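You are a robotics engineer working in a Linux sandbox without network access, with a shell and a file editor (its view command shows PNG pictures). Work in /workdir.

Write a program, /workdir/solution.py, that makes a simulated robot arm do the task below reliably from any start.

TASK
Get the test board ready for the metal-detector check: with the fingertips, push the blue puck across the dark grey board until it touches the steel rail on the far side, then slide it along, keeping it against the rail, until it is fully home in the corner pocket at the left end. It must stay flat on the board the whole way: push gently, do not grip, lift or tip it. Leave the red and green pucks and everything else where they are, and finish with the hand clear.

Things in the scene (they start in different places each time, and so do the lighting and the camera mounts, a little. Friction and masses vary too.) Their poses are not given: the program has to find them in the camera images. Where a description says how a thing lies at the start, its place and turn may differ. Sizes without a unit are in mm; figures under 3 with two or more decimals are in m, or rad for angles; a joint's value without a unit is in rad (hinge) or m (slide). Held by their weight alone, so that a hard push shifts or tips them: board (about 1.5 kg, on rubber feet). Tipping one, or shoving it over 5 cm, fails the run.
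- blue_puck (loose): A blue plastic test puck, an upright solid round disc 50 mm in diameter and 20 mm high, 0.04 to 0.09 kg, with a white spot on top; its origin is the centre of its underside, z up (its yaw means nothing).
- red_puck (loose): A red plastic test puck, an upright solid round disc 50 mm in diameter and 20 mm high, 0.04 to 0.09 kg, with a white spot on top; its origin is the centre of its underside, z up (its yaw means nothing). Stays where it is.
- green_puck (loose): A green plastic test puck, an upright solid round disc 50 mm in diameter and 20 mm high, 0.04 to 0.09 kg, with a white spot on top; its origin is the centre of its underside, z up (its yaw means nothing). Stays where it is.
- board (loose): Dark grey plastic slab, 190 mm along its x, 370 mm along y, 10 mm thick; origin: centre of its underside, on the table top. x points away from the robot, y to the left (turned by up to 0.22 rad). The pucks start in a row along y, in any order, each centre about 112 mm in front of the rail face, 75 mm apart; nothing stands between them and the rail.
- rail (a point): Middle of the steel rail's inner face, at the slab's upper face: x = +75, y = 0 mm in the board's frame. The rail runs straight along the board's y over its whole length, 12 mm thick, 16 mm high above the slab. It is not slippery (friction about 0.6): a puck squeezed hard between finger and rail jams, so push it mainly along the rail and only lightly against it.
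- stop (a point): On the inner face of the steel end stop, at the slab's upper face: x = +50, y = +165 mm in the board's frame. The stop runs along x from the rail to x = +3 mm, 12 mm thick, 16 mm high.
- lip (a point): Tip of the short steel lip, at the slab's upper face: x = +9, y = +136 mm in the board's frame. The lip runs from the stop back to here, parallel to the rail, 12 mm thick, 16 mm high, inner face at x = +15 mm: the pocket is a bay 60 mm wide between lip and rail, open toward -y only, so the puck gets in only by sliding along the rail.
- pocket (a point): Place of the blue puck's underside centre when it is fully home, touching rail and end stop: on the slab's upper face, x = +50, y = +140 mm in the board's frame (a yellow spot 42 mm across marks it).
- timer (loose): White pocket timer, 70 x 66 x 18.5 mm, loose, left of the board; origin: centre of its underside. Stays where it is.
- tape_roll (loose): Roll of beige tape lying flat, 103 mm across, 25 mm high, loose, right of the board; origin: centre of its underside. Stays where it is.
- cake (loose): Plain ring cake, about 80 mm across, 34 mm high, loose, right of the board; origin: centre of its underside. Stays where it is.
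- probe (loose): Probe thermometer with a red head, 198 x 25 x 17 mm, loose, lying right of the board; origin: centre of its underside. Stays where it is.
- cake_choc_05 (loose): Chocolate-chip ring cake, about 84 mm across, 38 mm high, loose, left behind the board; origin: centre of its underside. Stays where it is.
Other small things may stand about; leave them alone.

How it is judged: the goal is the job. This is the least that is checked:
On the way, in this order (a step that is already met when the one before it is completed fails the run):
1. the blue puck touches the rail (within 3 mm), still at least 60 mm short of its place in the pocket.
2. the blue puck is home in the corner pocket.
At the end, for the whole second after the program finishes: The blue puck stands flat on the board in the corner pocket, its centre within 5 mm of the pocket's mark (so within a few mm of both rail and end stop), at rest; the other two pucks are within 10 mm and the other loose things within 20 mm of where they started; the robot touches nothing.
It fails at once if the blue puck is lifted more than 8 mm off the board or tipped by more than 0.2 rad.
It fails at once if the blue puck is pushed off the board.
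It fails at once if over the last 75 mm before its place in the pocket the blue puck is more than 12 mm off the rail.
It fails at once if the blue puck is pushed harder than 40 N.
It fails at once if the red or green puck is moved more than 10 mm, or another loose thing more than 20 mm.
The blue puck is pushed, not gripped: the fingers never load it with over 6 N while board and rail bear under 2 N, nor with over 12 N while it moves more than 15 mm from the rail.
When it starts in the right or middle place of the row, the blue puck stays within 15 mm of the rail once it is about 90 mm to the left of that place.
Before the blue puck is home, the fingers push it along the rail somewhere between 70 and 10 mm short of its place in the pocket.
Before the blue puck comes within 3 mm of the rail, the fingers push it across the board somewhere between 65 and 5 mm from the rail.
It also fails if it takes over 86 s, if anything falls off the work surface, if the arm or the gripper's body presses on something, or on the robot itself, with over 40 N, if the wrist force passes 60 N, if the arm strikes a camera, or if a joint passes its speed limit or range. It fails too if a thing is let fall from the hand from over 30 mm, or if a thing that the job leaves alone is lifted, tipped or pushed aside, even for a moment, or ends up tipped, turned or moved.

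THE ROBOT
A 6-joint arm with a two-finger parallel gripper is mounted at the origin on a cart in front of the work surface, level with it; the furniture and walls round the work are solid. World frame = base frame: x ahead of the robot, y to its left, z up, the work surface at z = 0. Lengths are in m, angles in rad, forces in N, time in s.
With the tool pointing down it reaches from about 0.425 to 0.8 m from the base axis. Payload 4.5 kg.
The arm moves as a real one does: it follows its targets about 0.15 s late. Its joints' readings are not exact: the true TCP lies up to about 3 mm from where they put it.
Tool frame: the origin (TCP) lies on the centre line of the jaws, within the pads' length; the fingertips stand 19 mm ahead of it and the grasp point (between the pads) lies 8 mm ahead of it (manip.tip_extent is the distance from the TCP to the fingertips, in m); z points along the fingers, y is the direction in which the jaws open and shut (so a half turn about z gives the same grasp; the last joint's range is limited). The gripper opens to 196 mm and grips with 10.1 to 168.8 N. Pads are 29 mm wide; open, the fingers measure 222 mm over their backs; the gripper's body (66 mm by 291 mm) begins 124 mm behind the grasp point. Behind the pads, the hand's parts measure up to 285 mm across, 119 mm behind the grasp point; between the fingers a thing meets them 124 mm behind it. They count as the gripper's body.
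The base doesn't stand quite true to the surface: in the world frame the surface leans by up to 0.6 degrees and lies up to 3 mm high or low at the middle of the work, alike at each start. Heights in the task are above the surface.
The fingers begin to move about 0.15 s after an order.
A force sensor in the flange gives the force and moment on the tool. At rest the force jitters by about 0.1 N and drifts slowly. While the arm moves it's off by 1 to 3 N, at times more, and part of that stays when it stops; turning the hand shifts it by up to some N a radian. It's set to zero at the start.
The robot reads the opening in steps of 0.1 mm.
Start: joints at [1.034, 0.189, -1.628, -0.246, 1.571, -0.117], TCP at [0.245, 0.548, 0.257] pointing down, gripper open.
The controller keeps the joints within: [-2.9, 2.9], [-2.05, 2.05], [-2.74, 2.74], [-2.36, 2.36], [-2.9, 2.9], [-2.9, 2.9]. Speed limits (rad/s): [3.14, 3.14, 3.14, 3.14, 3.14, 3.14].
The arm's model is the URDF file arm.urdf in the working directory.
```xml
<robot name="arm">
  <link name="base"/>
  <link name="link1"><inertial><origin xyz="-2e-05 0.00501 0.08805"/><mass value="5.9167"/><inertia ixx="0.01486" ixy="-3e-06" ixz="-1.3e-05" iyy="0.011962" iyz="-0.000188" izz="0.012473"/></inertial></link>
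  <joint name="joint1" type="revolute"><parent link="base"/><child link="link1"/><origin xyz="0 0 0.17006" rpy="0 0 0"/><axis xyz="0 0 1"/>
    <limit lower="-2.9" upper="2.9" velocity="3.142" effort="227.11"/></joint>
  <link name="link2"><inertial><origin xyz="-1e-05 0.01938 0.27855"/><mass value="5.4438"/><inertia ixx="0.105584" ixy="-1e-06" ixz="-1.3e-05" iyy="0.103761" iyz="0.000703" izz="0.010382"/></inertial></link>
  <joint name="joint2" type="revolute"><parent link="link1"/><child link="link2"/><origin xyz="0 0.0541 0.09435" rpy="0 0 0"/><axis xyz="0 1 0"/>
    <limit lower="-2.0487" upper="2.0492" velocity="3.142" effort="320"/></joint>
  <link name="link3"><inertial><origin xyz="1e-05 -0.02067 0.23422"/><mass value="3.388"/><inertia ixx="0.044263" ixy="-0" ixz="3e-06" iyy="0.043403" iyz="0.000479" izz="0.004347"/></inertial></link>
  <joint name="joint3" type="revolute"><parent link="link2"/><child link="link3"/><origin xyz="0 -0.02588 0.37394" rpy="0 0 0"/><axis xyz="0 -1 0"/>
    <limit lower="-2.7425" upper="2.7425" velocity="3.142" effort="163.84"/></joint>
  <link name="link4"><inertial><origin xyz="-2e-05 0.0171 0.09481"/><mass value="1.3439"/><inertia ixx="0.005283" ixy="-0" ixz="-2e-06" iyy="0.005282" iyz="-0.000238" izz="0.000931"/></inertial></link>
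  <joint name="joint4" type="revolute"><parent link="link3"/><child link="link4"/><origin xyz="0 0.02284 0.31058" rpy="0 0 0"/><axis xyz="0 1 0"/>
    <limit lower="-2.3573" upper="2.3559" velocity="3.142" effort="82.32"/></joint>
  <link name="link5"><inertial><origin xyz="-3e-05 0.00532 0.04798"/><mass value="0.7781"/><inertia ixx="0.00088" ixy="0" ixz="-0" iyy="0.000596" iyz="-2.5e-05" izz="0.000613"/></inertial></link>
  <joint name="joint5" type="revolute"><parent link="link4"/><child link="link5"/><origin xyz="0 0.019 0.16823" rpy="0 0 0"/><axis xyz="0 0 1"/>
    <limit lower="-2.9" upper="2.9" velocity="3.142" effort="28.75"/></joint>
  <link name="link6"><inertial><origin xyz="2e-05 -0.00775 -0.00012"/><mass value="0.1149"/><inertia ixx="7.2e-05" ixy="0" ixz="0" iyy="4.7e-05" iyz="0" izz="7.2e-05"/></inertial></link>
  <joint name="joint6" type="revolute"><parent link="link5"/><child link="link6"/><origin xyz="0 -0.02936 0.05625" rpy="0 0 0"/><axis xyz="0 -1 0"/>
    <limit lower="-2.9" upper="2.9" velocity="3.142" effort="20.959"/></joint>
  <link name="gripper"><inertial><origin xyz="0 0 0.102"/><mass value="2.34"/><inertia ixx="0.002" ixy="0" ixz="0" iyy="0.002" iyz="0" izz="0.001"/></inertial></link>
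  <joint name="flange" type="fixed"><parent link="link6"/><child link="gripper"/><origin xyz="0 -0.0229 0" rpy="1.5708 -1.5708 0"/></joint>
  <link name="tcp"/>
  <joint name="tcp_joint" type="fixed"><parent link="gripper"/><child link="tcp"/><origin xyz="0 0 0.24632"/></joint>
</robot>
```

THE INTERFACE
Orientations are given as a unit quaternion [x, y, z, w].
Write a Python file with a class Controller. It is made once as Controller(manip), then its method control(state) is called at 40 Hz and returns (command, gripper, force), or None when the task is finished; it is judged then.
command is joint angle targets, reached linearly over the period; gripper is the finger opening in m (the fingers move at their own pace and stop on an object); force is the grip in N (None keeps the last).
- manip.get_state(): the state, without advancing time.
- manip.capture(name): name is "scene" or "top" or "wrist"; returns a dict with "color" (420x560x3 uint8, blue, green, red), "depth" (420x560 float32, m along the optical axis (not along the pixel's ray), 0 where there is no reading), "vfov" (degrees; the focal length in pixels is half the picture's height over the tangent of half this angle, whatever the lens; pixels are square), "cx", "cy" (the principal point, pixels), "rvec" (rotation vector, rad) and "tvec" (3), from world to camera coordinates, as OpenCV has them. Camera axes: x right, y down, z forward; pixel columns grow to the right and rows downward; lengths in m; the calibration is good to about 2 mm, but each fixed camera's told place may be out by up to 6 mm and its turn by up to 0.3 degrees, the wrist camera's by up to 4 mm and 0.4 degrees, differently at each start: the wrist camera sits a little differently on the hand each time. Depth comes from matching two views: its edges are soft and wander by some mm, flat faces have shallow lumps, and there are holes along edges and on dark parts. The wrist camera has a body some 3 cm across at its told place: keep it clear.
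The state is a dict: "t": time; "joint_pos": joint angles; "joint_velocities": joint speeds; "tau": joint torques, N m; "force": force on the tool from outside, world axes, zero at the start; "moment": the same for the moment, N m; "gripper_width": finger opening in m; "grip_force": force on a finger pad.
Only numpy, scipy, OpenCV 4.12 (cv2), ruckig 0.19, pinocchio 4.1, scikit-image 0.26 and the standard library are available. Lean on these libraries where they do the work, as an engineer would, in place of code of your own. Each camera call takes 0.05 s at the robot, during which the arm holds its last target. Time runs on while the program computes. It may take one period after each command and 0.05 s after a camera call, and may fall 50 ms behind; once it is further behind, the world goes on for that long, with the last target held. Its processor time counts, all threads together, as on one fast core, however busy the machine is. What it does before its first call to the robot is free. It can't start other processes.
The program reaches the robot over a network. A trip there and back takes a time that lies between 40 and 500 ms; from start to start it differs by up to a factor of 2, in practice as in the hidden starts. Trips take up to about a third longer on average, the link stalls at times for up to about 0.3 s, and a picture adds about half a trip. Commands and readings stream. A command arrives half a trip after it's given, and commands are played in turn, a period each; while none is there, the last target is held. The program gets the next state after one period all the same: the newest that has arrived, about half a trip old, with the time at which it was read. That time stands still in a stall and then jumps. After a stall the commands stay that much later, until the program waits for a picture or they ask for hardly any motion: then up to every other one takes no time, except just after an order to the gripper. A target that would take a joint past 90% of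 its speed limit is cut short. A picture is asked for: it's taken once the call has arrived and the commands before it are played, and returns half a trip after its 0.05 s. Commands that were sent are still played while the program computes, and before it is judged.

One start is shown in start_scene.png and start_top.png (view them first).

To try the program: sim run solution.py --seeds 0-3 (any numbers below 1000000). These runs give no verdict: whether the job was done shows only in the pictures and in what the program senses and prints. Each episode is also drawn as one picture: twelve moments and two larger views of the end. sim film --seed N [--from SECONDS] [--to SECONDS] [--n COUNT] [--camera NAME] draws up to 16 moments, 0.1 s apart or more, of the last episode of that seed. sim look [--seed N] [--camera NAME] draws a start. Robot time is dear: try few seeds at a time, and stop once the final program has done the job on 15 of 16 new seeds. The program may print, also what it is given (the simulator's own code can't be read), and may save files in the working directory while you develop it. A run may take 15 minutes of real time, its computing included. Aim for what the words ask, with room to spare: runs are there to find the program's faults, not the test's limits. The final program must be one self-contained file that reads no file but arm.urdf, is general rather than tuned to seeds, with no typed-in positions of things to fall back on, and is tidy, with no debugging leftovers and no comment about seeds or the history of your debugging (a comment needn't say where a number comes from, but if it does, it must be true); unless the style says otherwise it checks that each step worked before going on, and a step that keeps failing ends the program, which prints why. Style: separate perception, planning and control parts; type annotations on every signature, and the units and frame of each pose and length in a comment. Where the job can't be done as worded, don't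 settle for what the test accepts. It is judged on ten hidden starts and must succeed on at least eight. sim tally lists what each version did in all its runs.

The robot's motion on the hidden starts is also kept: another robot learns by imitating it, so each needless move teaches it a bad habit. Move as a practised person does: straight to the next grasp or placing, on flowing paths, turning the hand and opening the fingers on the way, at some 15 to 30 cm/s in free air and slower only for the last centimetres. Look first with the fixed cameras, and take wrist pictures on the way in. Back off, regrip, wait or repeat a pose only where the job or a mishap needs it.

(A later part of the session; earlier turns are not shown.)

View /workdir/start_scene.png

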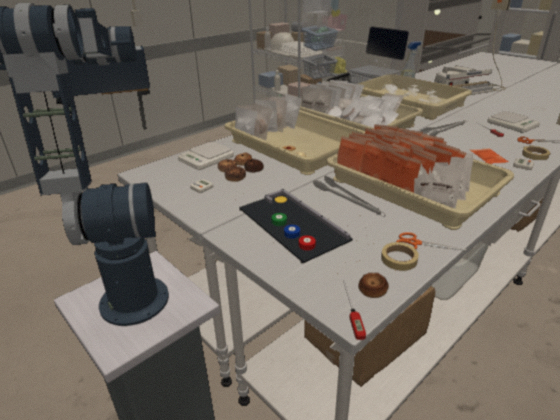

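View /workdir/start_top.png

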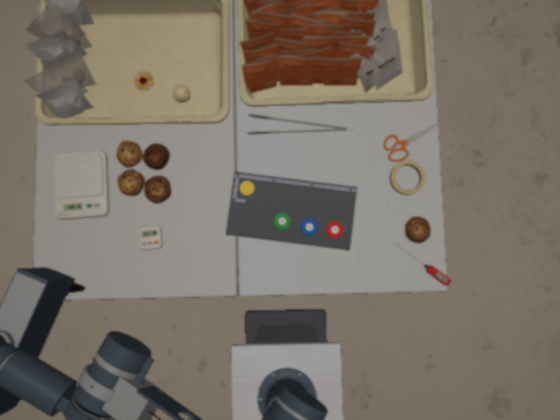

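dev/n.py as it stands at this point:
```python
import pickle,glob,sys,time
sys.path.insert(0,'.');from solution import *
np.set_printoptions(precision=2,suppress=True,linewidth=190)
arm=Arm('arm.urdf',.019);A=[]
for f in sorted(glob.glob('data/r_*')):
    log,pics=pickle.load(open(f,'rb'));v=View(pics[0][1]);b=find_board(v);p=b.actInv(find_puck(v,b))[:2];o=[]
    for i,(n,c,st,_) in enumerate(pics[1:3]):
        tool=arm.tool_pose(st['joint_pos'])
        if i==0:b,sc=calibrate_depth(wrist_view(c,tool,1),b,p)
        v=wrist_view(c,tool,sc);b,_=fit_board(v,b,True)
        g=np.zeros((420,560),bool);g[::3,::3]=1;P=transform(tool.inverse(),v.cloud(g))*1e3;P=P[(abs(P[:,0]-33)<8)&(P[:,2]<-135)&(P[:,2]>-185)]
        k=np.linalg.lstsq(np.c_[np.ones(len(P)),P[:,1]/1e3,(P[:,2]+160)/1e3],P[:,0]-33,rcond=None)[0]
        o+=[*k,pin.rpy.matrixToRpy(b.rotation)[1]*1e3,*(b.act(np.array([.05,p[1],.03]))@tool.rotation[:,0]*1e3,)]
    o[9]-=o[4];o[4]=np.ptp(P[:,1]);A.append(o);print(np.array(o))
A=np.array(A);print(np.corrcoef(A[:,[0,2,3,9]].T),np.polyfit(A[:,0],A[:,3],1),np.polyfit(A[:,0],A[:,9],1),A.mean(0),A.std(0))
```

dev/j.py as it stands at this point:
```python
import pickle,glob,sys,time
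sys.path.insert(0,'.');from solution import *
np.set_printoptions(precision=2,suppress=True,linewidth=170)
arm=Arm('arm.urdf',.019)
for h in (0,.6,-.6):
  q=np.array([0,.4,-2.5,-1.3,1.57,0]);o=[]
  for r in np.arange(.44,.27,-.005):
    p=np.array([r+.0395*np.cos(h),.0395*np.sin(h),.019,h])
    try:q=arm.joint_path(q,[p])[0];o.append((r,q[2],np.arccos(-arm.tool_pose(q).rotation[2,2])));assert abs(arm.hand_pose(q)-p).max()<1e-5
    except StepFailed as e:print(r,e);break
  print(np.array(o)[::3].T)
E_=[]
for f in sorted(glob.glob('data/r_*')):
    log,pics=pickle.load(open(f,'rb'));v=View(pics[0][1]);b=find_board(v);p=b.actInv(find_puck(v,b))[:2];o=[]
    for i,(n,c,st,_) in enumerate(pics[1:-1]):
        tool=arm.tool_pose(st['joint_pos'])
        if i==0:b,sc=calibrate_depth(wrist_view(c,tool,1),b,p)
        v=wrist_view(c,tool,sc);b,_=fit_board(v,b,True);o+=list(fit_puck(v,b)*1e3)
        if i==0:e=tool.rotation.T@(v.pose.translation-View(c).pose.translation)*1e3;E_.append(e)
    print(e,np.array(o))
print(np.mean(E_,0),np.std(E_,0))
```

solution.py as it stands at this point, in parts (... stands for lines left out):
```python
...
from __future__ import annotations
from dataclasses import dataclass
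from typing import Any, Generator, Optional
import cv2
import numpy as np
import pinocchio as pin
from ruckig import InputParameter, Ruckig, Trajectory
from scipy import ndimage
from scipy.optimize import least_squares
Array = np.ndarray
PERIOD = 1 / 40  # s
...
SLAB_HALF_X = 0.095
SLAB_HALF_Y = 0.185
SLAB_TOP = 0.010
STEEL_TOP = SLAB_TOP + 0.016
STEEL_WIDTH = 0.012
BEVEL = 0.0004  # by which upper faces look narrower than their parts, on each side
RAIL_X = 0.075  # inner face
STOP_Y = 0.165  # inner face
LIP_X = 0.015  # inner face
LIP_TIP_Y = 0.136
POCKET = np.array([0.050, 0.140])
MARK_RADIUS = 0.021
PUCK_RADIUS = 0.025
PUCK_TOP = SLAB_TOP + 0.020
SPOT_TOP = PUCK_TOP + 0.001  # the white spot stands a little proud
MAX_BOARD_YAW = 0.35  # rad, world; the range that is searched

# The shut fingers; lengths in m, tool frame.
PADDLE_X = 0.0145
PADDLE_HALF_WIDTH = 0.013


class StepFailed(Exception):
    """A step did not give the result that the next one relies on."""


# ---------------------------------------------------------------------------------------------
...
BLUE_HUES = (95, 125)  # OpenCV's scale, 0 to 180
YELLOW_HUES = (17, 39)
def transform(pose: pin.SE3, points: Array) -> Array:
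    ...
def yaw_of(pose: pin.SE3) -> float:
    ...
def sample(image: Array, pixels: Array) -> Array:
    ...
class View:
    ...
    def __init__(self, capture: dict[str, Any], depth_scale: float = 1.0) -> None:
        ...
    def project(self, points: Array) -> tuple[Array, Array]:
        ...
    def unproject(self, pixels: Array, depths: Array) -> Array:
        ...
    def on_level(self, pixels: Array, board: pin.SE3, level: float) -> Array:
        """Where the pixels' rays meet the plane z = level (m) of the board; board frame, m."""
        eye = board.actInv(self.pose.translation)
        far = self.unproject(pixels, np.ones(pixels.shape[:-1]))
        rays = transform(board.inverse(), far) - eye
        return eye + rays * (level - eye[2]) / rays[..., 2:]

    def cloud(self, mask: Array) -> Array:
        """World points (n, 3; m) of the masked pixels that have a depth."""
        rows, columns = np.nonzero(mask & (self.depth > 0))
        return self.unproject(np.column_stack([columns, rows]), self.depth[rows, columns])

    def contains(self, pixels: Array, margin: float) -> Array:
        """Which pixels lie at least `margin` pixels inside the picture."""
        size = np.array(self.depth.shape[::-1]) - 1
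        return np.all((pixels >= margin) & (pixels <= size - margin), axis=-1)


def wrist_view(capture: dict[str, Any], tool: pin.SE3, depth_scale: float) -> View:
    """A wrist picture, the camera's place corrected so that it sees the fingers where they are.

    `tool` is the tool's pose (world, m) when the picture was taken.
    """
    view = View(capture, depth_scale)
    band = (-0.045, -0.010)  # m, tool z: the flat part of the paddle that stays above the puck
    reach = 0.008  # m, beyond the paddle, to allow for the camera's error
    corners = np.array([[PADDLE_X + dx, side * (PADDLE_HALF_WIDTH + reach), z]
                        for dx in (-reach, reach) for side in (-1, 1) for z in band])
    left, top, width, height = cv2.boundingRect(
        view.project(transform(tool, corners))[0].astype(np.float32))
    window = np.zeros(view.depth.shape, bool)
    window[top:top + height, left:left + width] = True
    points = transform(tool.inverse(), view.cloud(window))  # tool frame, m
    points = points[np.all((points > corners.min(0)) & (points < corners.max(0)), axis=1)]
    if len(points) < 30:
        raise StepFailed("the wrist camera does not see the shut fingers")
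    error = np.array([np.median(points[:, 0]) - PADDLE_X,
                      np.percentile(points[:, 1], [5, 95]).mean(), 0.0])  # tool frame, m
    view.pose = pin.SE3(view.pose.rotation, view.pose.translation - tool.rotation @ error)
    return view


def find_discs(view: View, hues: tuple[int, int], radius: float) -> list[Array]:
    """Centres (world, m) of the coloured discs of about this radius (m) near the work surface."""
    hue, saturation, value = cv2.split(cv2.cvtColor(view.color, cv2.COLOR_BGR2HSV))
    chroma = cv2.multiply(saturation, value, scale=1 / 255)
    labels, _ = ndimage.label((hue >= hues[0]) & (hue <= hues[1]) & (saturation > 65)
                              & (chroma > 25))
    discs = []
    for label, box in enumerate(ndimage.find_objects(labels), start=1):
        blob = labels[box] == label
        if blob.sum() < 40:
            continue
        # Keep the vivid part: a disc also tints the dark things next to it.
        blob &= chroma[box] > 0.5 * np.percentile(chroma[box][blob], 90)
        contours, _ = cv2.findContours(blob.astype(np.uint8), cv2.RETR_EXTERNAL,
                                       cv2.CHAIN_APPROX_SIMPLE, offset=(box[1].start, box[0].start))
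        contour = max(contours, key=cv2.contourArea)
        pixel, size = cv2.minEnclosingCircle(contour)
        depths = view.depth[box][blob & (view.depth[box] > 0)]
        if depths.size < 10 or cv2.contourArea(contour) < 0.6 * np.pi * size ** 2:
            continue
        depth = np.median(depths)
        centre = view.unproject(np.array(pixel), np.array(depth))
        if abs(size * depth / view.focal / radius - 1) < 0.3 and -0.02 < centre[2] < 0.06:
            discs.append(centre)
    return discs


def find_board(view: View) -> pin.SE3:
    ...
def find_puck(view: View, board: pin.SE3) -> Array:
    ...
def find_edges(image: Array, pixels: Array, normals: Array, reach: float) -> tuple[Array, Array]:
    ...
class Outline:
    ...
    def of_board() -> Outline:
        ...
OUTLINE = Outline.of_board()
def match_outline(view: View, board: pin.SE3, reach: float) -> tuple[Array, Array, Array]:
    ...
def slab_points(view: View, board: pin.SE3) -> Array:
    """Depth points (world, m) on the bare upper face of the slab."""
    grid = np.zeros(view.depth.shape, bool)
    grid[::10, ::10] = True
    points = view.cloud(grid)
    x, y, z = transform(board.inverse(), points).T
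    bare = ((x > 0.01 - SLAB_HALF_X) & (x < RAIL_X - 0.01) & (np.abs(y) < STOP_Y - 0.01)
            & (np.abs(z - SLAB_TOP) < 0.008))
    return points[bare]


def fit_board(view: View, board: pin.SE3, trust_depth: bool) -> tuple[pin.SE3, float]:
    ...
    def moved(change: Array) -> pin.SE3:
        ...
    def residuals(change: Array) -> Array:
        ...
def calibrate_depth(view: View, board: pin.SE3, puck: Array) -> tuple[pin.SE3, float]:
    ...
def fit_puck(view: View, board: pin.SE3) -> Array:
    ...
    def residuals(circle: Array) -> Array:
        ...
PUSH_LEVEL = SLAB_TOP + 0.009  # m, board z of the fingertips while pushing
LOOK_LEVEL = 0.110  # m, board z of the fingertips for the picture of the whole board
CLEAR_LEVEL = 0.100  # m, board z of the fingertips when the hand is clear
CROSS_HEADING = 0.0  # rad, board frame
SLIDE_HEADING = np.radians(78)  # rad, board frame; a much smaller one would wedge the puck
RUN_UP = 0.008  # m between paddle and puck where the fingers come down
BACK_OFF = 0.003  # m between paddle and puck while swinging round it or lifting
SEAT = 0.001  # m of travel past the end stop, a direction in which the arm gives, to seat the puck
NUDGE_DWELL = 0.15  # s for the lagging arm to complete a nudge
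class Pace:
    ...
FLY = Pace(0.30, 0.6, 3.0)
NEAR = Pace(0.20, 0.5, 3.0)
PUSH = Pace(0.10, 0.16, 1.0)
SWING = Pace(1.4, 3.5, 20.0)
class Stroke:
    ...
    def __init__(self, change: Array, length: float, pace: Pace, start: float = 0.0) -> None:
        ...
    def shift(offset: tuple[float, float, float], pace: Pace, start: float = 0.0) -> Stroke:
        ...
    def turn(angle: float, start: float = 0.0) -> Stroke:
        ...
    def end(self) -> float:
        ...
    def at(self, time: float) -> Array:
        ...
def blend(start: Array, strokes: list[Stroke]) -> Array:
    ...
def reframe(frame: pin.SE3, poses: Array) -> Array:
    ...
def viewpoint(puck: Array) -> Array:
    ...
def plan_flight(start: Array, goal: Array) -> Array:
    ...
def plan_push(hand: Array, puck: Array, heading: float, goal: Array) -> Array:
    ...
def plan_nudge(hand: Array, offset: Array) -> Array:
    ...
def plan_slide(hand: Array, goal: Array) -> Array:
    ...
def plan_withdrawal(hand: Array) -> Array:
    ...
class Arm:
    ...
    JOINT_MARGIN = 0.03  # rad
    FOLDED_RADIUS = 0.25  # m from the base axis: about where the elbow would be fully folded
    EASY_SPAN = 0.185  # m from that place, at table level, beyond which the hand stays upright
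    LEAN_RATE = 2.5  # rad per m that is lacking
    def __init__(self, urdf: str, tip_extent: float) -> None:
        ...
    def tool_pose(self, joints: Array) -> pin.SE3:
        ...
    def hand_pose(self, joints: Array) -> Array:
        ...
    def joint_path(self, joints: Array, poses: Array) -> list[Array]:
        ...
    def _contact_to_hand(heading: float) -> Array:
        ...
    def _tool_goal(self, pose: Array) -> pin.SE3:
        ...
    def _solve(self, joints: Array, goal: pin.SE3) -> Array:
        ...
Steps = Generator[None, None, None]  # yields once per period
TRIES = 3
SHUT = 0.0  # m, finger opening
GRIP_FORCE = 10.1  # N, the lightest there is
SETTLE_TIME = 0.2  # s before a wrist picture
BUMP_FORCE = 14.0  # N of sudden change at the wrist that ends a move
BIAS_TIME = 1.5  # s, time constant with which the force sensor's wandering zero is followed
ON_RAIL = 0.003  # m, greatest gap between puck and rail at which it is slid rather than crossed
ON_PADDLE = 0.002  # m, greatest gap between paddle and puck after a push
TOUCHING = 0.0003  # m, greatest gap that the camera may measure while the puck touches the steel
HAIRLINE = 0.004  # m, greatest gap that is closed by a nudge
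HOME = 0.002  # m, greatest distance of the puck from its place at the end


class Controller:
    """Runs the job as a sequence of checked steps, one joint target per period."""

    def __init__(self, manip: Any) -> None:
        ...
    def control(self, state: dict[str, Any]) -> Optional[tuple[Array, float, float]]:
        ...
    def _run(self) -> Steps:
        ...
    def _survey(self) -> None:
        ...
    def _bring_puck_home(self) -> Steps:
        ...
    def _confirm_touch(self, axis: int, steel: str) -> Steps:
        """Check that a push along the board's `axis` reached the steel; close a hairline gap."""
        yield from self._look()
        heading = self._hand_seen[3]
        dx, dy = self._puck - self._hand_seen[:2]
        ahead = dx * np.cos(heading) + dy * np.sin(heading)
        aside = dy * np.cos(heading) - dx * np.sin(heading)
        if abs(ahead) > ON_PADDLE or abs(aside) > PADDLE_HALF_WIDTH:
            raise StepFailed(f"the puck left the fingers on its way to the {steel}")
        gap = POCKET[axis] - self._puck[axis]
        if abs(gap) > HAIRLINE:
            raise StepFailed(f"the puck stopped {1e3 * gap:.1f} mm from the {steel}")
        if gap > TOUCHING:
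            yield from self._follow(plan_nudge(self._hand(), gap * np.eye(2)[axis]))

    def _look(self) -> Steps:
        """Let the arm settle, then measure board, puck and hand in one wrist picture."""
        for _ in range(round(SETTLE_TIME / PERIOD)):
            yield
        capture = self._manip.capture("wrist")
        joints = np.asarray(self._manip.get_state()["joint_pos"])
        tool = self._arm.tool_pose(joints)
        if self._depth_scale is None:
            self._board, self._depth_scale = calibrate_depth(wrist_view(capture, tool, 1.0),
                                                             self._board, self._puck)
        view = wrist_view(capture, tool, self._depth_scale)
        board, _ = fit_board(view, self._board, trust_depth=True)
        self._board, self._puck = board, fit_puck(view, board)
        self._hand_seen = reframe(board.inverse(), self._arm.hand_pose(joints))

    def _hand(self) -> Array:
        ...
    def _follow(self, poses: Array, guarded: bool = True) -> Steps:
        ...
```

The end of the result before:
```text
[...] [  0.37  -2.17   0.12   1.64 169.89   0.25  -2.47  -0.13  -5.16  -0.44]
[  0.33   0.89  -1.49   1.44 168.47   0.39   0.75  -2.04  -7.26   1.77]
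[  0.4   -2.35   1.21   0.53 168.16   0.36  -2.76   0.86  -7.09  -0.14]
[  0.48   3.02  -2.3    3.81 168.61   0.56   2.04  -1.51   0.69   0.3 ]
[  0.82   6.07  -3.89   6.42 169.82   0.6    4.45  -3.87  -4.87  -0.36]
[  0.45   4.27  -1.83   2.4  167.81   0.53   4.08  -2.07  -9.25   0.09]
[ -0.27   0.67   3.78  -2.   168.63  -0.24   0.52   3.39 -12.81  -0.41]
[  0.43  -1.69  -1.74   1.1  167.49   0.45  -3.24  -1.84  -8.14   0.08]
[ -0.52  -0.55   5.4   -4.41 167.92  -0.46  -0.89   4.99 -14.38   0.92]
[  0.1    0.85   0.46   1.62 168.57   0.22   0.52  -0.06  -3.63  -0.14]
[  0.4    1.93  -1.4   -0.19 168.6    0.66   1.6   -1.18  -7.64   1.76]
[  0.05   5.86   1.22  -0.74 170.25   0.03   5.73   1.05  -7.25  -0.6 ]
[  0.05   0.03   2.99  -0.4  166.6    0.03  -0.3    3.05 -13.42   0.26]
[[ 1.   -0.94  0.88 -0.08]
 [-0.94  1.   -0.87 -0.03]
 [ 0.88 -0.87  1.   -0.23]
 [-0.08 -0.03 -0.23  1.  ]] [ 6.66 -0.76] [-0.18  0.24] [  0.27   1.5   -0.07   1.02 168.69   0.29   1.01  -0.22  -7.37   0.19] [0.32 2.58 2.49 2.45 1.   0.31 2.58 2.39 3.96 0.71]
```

```bash
cd /workdir; python - <<'E'
s=open('solution.py').read()
def rep(a,b):
    global s
    assert s.count(a)==1,a
    s=s.replace(a,b)
a=s.index('def wrist_view');b=s.index('def find_discs')
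s=s[:a]+'''def wrist_view(capture: dict[str, Any], tool: pin.SE3, depth_scale: float) -> View:
    """A wrist picture, its camera's pose corrected so that it sees the hand where the hand is.

    `tool` is the tool's pose (world, m) when the picture was taken. The flat side of the gripper's
    body gives the camera's turn, and the shut fingers give its place.
    """
    view = View(capture, depth_scale)
    slack = 0.008  # m, to allow for the camera's error

    def seen(step: int, face_x: float, half_width: float, z_range: tuple[float, float]) -> Array:
        """Depth points (tool frame, m), from every `step`th pixel, on a face toward tool x."""
        points = transform(tool.inverse(), view.cloud(step))
        x, y, z = points.T
        points = points[(np.abs(x - face_x) < slack) & (np.abs(y) < half_width + slack)
                        & (z > z_range[0]) & (z < z_range[1])]
        if len(points) < 30:
            raise StepFailed("the wrist camera does not see the hand")
        return points

    body = seen(4, BODY_X, BODY_HALF_WIDTH, BODY_Z_RANGE)
    body -= body.mean(axis=0)
    slope_y, slope_z = np.linalg.lstsq(body[:, 1:], body[:, 0], rcond=None)[0]
    turn = pin.exp3(tool.rotation @ np.array([0.0, -slope_z, slope_y]))  # world axes
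    view.pose = pin.SE3(turn @ view.pose.rotation, view.pose.translation)

    paddle = seen(1, PADDLE_X, PADDLE_HALF_WIDTH, PADDLE_Z_RANGE)
    error = np.array([np.median(paddle[:, 0]) - PADDLE_X,
                      np.percentile(paddle[:, 1], [5, 95]).mean(), 0.0])  # tool frame, m
    view.pose = pin.SE3(view.pose.rotation, view.pose.translation - tool.rotation @ error)
    return view


'''+s[b:]
rep('''    def cloud(self, mask: Array) -> Array:
        """World points (n, 3; m) of the masked pixels that have a depth."""
        rows, columns = np.nonzero(mask & (self.depth > 0))
        return self.unproject(np.column_stack([columns, rows]), self.depth[rows, columns])
''','''    def cloud(self, step: int, window: tuple[float, float] = (0.0, np.inf)) -> Array:
        """World points (n, 3; m) of every `step`th pixel whose depth lies in `window` (m)."""
        depth = self.depth[::step, ::step]
        rows, columns = np.nonzero((depth > window[0]) & (depth < window[1]))
        return self.unproject(step * np.column_stack([columns, rows]), depth[rows, columns])
''')
rep('''        points = transform(tool.inverse(), view.cloud(step))
''','''        _, depths = view.project(transform(tool, np.array([[face_x, 0.0, z] for z in z_range])))
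        points = transform(tool.inverse(), view.cloud(step, (depths[0] - slack, depths[1] + slack)))
''')
rep('''    grid = np.zeros(view.depth.shape, bool)
    grid[::10, ::10] = True
    points = view.cloud(grid)
''','''    points = view.cloud(10)
''')
rep('''# The shut fingers; lengths in m, tool frame.
PADDLE_X = 0.0145
PADDLE_HALF_WIDTH = 0.013
''','''# The faces of the shut fingers and of the gripper's body that look along tool x; m, tool frame.
PADDLE_X = 0.0145
PADDLE_HALF_WIDTH = 0.013
PADDLE_Z_RANGE = (-0.045, -0.010)  # a flat part that stays above the puck
BODY_X = 0.033
BODY_HALF_WIDTH = 0.1455
BODY_Z_RANGE = (-0.185, -0.135)  # a flat part that the wrist camera sees
''')
rep('''        joints = np.asarray(self._manip.get_state()["joint_pos"])
''','''        self._state = self._manip.get_state()
        joints = np.asarray(self._state["joint_pos"])
''')
rep('''        if gap > TOUCHING:
''','''        felt = gap < 2.5 * TOUCHING and self._state["grip_force"] > TOUCH_FORCE
        if gap > TOUCHING and not felt:
''')
rep('''TOUCHING = 0.0003  # m, greatest gap that the camera may measure while the puck touches the steel
''','''TOUCHING = 0.0004  # m, a measured gap so small that it needs no nudge
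TOUCH_FORCE = 0.4  # N on a finger pad; more than a free puck gives
''')
open('solution.py','w').write(s)
E
python dev/n.py 2>&1 | tail -3; sed -i 's/g=np.zeros.*v.cloud(g))/P=transform(tool.inverse(),v.cloud(3))/' dev/n.py; python dev/n.py;  python dev/j.py 2>&1| tail -16; awk 'length>100' solution.py; sed -n '/^# Planning/,$p' solution.py
```

```text
    depth = self.depth[::step, ::step]
            ~~~~~~~~~~^^^^^^^^^^^^^^^^
TypeError: only integer scalar arrays can be converted to a scalar index
[  0.26  -0.13   0.12  -1.12 170.1    0.36  -0.14  -1.11  -3.5   -0.32]
[  0.15   0.21   0.3    1.24 169.38   0.11  -0.2    1.09 -10.89  -0.21]
[  0.29  -0.17   0.74   1.02 169.89   0.27   0.25  -0.3   -5.01  -0.62]
[  0.01   0.04   0.98  -1.01 167.32   0.08   0.1    0.34  -9.64   1.61]
[  0.46   0.05   0.84   0.92 168.16   0.47   0.09   0.14  -6.28  -0.21]
[  0.22  -0.    -0.48   1.93 168.61   0.28  -0.05   0.56  -1.27   0.26]
[  0.24   0.04   0.61   1.93 168.82   0.21   0.13  -0.81  -7.9   -0.34]
[  0.23  -0.03  -0.05   0.63 167.81   0.2   -0.14   0.55 -11.89  -0.  ]
[  0.32  -0.06  -0.66   2.54 169.16   0.33  -0.14  -0.85  -8.5    0.04]
[  0.2    0.36   0.02  -0.68 167.49   0.22  -0.33  -0.16  -9.8   -0.17]
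[  0.09  -0.1    0.64   0.4  170.09   0.2   -0.06  -0.12  -9.27   1.34]
[  0.05  -0.04   0.91   1.17 168.57   0.13  -0.03   0.58  -4.27  -0.12]
[  0.26  -0.02  -0.23  -1.36 168.6    0.4    0.04   0.74  -9.53   1.79]
[  0.2    0.04   0.09   0.4  170.25   0.19   0.12  -0.35  -5.84  -0.25]
[  0.6   -0.2   -1.08   3.71 168.72   0.48   0.14  -0.54  -9.91   0.7 ]
[[ 1.   -0.57  0.53 -0.19]
 [-0.57  1.   -0.42 -0.09]
 [ 0.53 -0.42  1.   -0.3 ]
 [-0.19 -0.09 -0.3   1.  ]] [ 5.12 -0.43] [-0.98  0.47] [  0.24  -0.     0.18   0.78 168.86   0.26  -0.01  -0.02  -7.57   0.23] [0.14 0.14 0.6  1.38 0.91 0.12 0.15 0.63 2.95 0.74]
[0.49 2.09 0.  ] [-40.04  19.28  48.01  19.    49.88 136.97  49.73 139.78]
[ 1.04 -1.59  0.  ] [-36.88 -50.09  48.12 -49.72  49.97 137.49  49.8  139.63]
[ 2.05 -1.8   0.  ] [-40.54 -53.42  47.78 -54.48  49.94 136.91  49.75 139.4 ]
[-1.57 -0.53 -0.  ] [ -38.38 -129.67   47.68 -129.95   50.35  136.9    50.12  139.84]
[-3.54 -1.49 -0.  ] [-43.77 -49.3   49.92 -50.9   49.94 139.15  49.81 139.86]
[-0.96 -1.59  0.  ] [-34.98 -59.88  49.54 -60.23  49.85 139.15  49.64 139.71]
[-1.3   0.92 -0.  ] [ -40.84 -131.31   49.39 -131.57   50.05  138.7    49.75  139.78]
[-2.11 -0.5  -0.  ] [-35.77  18.56  49.9   18.64  50.12  18.58  49.87 139.26  49.82 139.78]
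[-0.16 -2.6  -0.  ] [-34.67  25.19  49.77  24.47  49.85 139.1   49.61 139.72]
[-0.23  0.51 -0.  ] [-42.94 -55.62  49.54 -57.47  49.89 139.17  49.81 139.74]
[ 1.36 -1.76 -0.  ] [-41.5  -60.31  49.87 -61.17  49.77 139.25  49.79 139.37]
[ 0.9   0.03 -0.  ] [ -42.61 -124.76   49.59 -125.89   50.06  139.76   49.79  139.64]
[-0.38  0.47  0.  ] [ -42.81 -125.8    49.67 -125.83   49.93  139.36   49.7   139.32]
[ 0.98 -3.85 -0.  ] [-34.36 -61.2   49.76 -61.66  49.74 139.23  49.63 139.74]
[-3.91 -1.01 -0.  ] [ -40.38 -134.83   49.87 -136.82   49.88  139.06   49.72  139.81]
[-0.49 -0.85 -0.  ] [1.7  1.45 0.  ]
# Planning
# ---------------------------------------------------------------------------------------------

PUSH_LEVEL = SLAB_TOP + 0.009  # m, board z of the fingertips while pushing
LOOK_LEVEL = 0.110  # m, board z of the fingertips for the picture of the whole board
CLEAR_LEVEL = 0.100  # m, board z of the fingertips when the hand is clear
CROSS_HEADING = 0.0  # rad, board frame
SLIDE_HEADING = np.radians(78)  # rad, board frame; a much smaller one would wedge the puck
RUN_UP = 0.008  # m between paddle and puck where the fingers come down
BACK_OFF = 0.003  # m between paddle and puck while swinging round it or lifting
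SEAT = 0.001  # m of travel past the end stop, a direction in which the arm gives, to seat the puck
NUDGE_DWELL = 0.15  # s for the lagging arm to complete a nudge


@dataclass(frozen=True)
class Pace:
    """Limits of a stroke, in m (or rad) and s."""

    speed: float
    acceleration: float
    jerk: float


FLY = Pace(0.30, 0.6, 3.0)
NEAR = Pace(0.20, 0.5, 3.0)
PUSH = Pace(0.10, 0.16, 1.0)
SWING = Pace(1.4, 3.5, 20.0)


class Stroke:
    """A jerk-limited, rest-to-rest change of the hand pose. Overlapping strokes round corners."""

    def __init__(self, change: Array, length: float, pace: Pace, start: float = 0.0) -> None:
        """`change` is in m and rad; `pace` applies to `length` (m or rad); `start` is in s."""
        self.change = change
        self.start = start
        self._length = max(length, 1e-6)
        goal = InputParameter(1)
        goal.current_position = [0.0]
        goal.target_position = [self._length]
        goal.max_velocity = [pace.speed]
        goal.max_acceleration = [pace.acceleration]
        goal.max_jerk = [pace.jerk]
        self._profile = Trajectory(1)
        Ruckig(1).calculate(goal, self._profile)

    @staticmethod
    def shift(offset: tuple[float, float, float], pace: Pace, start: float = 0.0) -> Stroke:
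        """A straight move by `offset` (board frame, m)."""
        return Stroke(np.append(offset, 0.0), float(np.linalg.norm(offset)), pace, start)

    @staticmethod
    def turn(angle: float, start: float = 0.0) -> Stroke:
        """A swing by `angle` (rad) round the puck."""
        return Stroke(np.array([0.0, 0.0, 0.0, angle]), abs(angle), SWING, start)

    @property
    def end(self) -> float:
        """Time (s) at which the stroke is complete."""
        return self.start + self._profile.duration

    def at(self, time: float) -> Array:
        """The part of the change that is made by `time` (s)."""
        elapsed = min(max(time - self.start, 0.0), self._profile.duration)
        return self.change * self._profile.at_time(elapsed)[0][0] / self._length


def blend(start: Array, strokes: list[Stroke]) -> Array:
    """Poses (n, 4), one per period, of the strokes added to `start`, in the same frame."""
    count = int(np.ceil(max(stroke.end for stroke in strokes) / PERIOD))
    return np.array([start + sum(stroke.at(i * PERIOD) for stroke in strokes)
                     for i in range(1, count + 1)])


def reframe(frame: pin.SE3, poses: Array) -> Array:
    """Hand poses (..., 4) given in the nearly level `frame`, expressed in its parent frame."""
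    return np.concatenate([transform(frame, poses[..., :3]), poses[..., 3:] + yaw_of(frame)],
                          axis=-1)


def viewpoint(puck: Array) -> Array:
    """Hand pose (board frame) on the way in to the puck (x, y; m) that shows the whole board."""
    return np.array([-0.045, 0.5 * puck[1] + 0.01, LOOK_LEVEL, CROSS_HEADING])


def plan_flight(start: Array, goal: Array) -> Array:
    """An arc round the robot's base between two hand poses; world frame."""
    first, last = (np.array([np.hypot(x, y), np.arctan2(y, x), z, heading])
                   for x, y, z, heading in (start, goal))
    change = last - first
    length = np.linalg.norm(change * [1.0, max(first[0], last[0]), 1.0, 0.15])  # m
    radius, bearing, z, heading = blend(first, [Stroke(change, length, FLY)]).T
    return np.column_stack([radius * np.cos(bearing), radius * np.sin(bearing), z, heading])


def plan_push(hand: Array, puck: Array, heading: float, goal: Array) -> Array:
    """Come down behind the puck, facing `heading`, and push it to `goal`; board frame, m, rad."""
    entry = puck - RUN_UP * (goal - puck) / max(np.linalg.norm(goal - puck), 1e-6)
    over = Stroke.shift((*(entry - hand[:2]), 0.0), NEAR)
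    turn = Stroke.turn(heading - hand[3])
    down = Stroke.shift((0.0, 0.0, PUSH_LEVEL - hand[2]), NEAR)
    down.start = max(max(over.end, turn.end) + 0.3 - down.end, 0.0)
    push = Stroke.shift((*(goal - entry), 0.0), PUSH, down.end - 0.3)
    return blend(hand, [over, turn, down, push])


def plan_nudge(hand: Array, offset: Array) -> Array:
    """Push the puck on by a small `offset` (x, y); board frame, m."""
    poses = blend(hand, [Stroke.shift((*offset, 0.0), PUSH)])
    return np.vstack([poses] + [poses[-1]] * round(NUDGE_DWELL / PERIOD))


def plan_slide(hand: Array, goal: Array) -> Array:
    """Swing round the puck at the rail and slide it along to `goal` (x, y); board frame, m."""
    back = Stroke.shift((-BACK_OFF, 0.0, 0.0), NEAR)
    swing = Stroke.turn(SLIDE_HEADING - hand[3], 0.1)
    widen = Stroke.shift((0.0, -BACK_OFF, 0.0), PUSH, back.end)
    close_in = Stroke.shift((goal[0] - hand[0] + BACK_OFF, 0.0, 0.0), PUSH, swing.end - 0.4)
    slide = Stroke.shift((0.0, goal[1] - hand[1] + BACK_OFF, 0.0), PUSH, swing.end - 0.25)
    return blend(hand, [back, swing, widen, close_in, slide])


def plan_withdrawal(hand: Array) -> Array:
    """Leave the puck and rise clear of the board; board frame."""
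    away = -2 * BACK_OFF * np.array([np.cos(hand[3]), np.sin(hand[3])])
    rise = max(CLEAR_LEVEL - hand[2], 0.0)
    return blend(hand, [Stroke.shift((*away, 0.0), NEAR),
                        Stroke.shift((0.0, 0.0, rise), NEAR, 0.15)])


class Arm:
    """Kinematics between joint angles (rad) and hand poses (world frame)."""

    JOINT_MARGIN = 0.03  # rad
    FOLDED_RADIUS = 0.25  # m from the base axis: about where the elbow would be fully folded
    EASY_SPAN = 0.185  # m from that place, at table level, beyond which the hand stays upright
    LEAN_RATE = 2.5  # rad per m that is lacking

    def __init__(self, urdf: str, tip_extent: float) -> None:
        """`tip_extent` (m) is the distance from the TCP to the fingertips."""
        self._model = pin.buildModelFromUrdf(urdf)
        self._data = self._model.createData()
        self._tcp = self._model.getFrameId("tcp")
        # Where the paddle meets the puck's upper edge; tool frame, m.
        self._contact = np.array([PADDLE_X, 0.0, tip_extent - (PUCK_TOP - PUSH_LEVEL)])

    def tool_pose(self, joints: Array) -> pin.SE3:
        """The tool in the world frame, m."""
        pin.framesForwardKinematics(self._model, self._data, joints)
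        return self._data.oMf[self._tcp].copy()

    def hand_pose(self, joints: Array) -> Array:
        """The hand pose in the world frame."""
        tool = self.tool_pose(joints)
        heading = yaw_of(tool)
        return np.append(tool.act(self._contact) + self._contact_to_hand(heading), heading)

    def joint_path(self, joints: Array, poses: Array) -> list[Array]:
        """Joint angles for each hand pose (world frame) in turn, continuing from `joints`."""
        path = []
        for pose in poses:
            joints = self._solve(joints, self._tool_goal(pose))
            path.append(joints)
        return path

    @staticmethod
    def _contact_to_hand(heading: float) -> Array:
        """Offset (world, m) of the hand pose from the paddle's contact point."""
        return np.array([PUCK_RADIUS * np.cos(heading), PUCK_RADIUS * np.sin(heading),
                         PUSH_LEVEL - PUCK_TOP])

    def _tool_goal(self, pose: Array) -> pin.SE3:
        """The tool's pose (world, m) for a hand pose (world frame).

        The hand is upright, except close to the base, where it leans outward about the contact
        point to keep the elbow off its limit.
        """
        contact = pose[:3] - self._contact_to_hand(pose[3])
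        span = np.hypot(np.hypot(contact[0], contact[1]) - self.FOLDED_RADIUS, contact[2])  # m
        lack = max(self.EASY_SPAN - span, 0.0)
        lean = self.LEAN_RATE * lack ** 2 / (lack + 0.02)  # rad; sets in smoothly
        outward = np.arctan2(contact[1], contact[0]) - pose[3]  # rad from the heading
        rotation = pin.rpy.rpyToMatrix(np.pi - lean * np.sin(outward), lean * np.cos(outward),
                                       pose[3])
        return pin.SE3(rotation, contact - rotation @ self._contact)

    def _solve(self, joints: Array, goal: pin.SE3) -> Array:
        """Newton's method from nearby `joints` (rad) to a pose of the tool (world, m)."""
        limit = self._model.upperPositionLimit - self.JOINT_MARGIN
        for _ in range(10):
            error = pin.log6(self.tool_pose(joints).actInv(goal)).vector
            if np.abs(error).max() < 1e-6 and np.all(np.abs(joints) < limit):
                return joints
            jacobian = pin.computeFrameJacobian(self._model, self._data, joints, self._tcp)
            joints = joints + np.linalg.solve(jacobian, error)
        raise StepFailed(f"the point {np.round(goal.translation, 3)} m is out of reach")


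# ---------------------------------------------------------------------------------------------
# Control
# ---------------------------------------------------------------------------------------------

Steps = Generator[None, None, None]  # yields once per period

TRIES = 3
SHUT = 0.0  # m, finger opening
GRIP_FORCE = 10.1  # N, the lightest there is
SETTLE_TIME = 0.2  # s before a wrist picture
BUMP_FORCE = 14.0  # N of sudden change at the wrist that ends a move
BIAS_TIME = 1.5  # s, time constant with which the force sensor's wandering zero is followed
ON_RAIL = 0.003  # m, greatest gap between puck and rail at which it is slid rather than crossed
ON_PADDLE = 0.002  # m, greatest gap between paddle and puck after a push
TOUCHING = 0.0004  # m, a measured gap so small that it needs no nudge
TOUCH_FORCE = 0.4  # N on a finger pad; more than a free puck gives
HAIRLINE = 0.004  # m, greatest gap that is closed by a nudge
HOME = 0.002  # m, greatest distance of the puck from its place at the end


class Controller:
    """Runs the job as a sequence of checked steps, one joint target per period."""

    def __init__(self, manip: Any) -> None:
        self._manip = manip
        self._arm = Arm("arm.urdf", manip.tip_extent)
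        self._steps = self._run()
        self._state: dict[str, Any] = {}
        self._target = np.zeros(6)  # rad, the last joint command
        self._force_bias = np.zeros(3)  # N, world axes
        self._board = pin.SE3.Identity()  # world frame, m; measured before use
        self._puck = np.zeros(2)  # board frame, m; measured before use
        self._hand_seen = np.zeros(4)  # hand pose at the last wrist picture, board frame
        self._depth_scale: Optional[float] = None  # of the wrist camera, from its first picture

    def control(self, state: dict[str, Any]) -> Optional[tuple[Array, float, float]]:
        """Joint targets (rad), finger opening (m) and grip (N), or None when finished."""
        self._state = state
        self._force_bias += (state["force"] - self._force_bias) * PERIOD / BIAS_TIME
        try:
            next(self._steps)
        except StopIteration:
            return None
        return self._target, SHUT, GRIP_FORCE

    def _run(self) -> Steps:
        """Do the job; after a failed step, lift the hand and carry on from what is then seen."""
        self._target = np.array(self._state["joint_pos"], float)
        try:
            self._survey()
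            for _ in range(TRIES):
                try:
                    yield from self._bring_puck_home()
                    print("Done: the blue puck is home in the pocket.")
                    return
                except StepFailed as failure:
                    print(f"Step failed: {failure}.")
                    yield from self._follow(plan_withdrawal(self._hand()), guarded=False)
            print(f"Giving up after {TRIES} tries.")
        except StepFailed as failure:
            print(f"Giving up: {failure}.")

    def _survey(self) -> None:
        """Find the board and the puck roughly with the top camera."""
        for tries_left in reversed(range(TRIES)):
            view = View(self._manip.capture("top"))
            try:
                self._board = find_board(view)
                self._puck = self._board.actInv(find_puck(view, self._board))[:2]
                return
            except StepFailed:
                if not tries_left:
                    raise

    def _bring_puck_home(self) -> Steps:
        """One pass through the steps that remain, from wherever the puck is."""
        flight = plan_flight(self._arm.hand_pose(self._target),
                             reframe(self._board, viewpoint(self._puck)))
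        yield from self._follow(reframe(self._board.inverse(), flight))
        yield from self._look()
        if np.linalg.norm(self._puck - POCKET) < HOME:
            return

        seated = POCKET + [0.0, SEAT]  # board frame, m
        clear_of_lip = self._puck[1] < LIP_TIP_Y - PUCK_RADIUS - RUN_UP
        if POCKET[0] - self._puck[0] > ON_RAIL and clear_of_lip:
            at_rail = np.array([POCKET[0], self._puck[1]])  # board frame, m
            yield from self._follow(plan_push(self._hand(), self._puck, CROSS_HEADING, at_rail))
            yield from self._confirm_touch(0, "rail")
            yield from self._follow(plan_slide(self._hand(), seated))
        else:
            yield from self._follow(plan_push(self._hand(), self._puck, SLIDE_HEADING, seated))
        yield from self._confirm_touch(1, "end stop")

        yield from self._follow(plan_withdrawal(self._hand()))
        yield from self._look()
        miss = np.linalg.norm(self._puck - POCKET)
        if miss > HOME:
            raise StepFailed(f"the puck is {1e3 * miss:.1f} mm from its place")

    def _confirm_touch(self, axis: int, steel: str) -> Steps:
        """Check that a push along the board's `axis` reached the steel; close a hairline gap."""
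        yield from self._look()
        heading = self._hand_seen[3]
        dx, dy = self._puck - self._hand_seen[:2]
        ahead = dx * np.cos(heading) + dy * np.sin(heading)
        aside = dy * np.cos(heading) - dx * np.sin(heading)
        if abs(ahead) > ON_PADDLE or abs(aside) > PADDLE_HALF_WIDTH:
            raise StepFailed(f"the puck left the fingers on its way to the {steel}")
        gap = POCKET[axis] - self._puck[axis]
        if abs(gap) > HAIRLINE:
            raise StepFailed(f"the puck stopped {1e3 * gap:.1f} mm from the {steel}")
        felt = gap < 2.5 * TOUCHING and self._state["grip_force"] > TOUCH_FORCE
        if gap > TOUCHING and not felt:
            yield from self._follow(plan_nudge(self._hand(), gap * np.eye(2)[axis]))

    def _look(self) -> Steps:
        """Let the arm settle, then measure board, puck and hand in one wrist picture."""
        for _ in range(round(SETTLE_TIME / PERIOD)):
            yield
        capture = self._manip.capture("wrist")
        self._state = self._manip.get_state()
        joints = np.asarray(self._state["joint_pos"])
        tool = self._arm.tool_pose(joints)
        if self._depth_scale is None:
            self._board, self._depth_scale = calibrate_depth(wrist_view(capture, tool, 1.0),
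                                                             self._board, self._puck)
        view = wrist_view(capture, tool, self._depth_scale)
        board, _ = fit_board(view, self._board, trust_depth=True)
        self._board, self._puck = board, fit_puck(view, board)
        self._hand_seen = reframe(board.inverse(), self._arm.hand_pose(joints))

    def _hand(self) -> Array:
        """The commanded hand pose in the board frame."""
        return reframe(self._board.inverse(), self._arm.hand_pose(self._target))

    def _follow(self, poses: Array, guarded: bool = True) -> Steps:
        """Play hand poses (board frame); if guarded, a bump ends the move."""
        for joints in self._arm.joint_path(self._target, reframe(self._board, poses)):
            bump = np.linalg.norm(self._state["force"] - self._force_bias)
            if guarded and bump > BUMP_FORCE:
                raise StepFailed(f"the hand met {bump:.0f} N")
            self._target = joints
            yield
```

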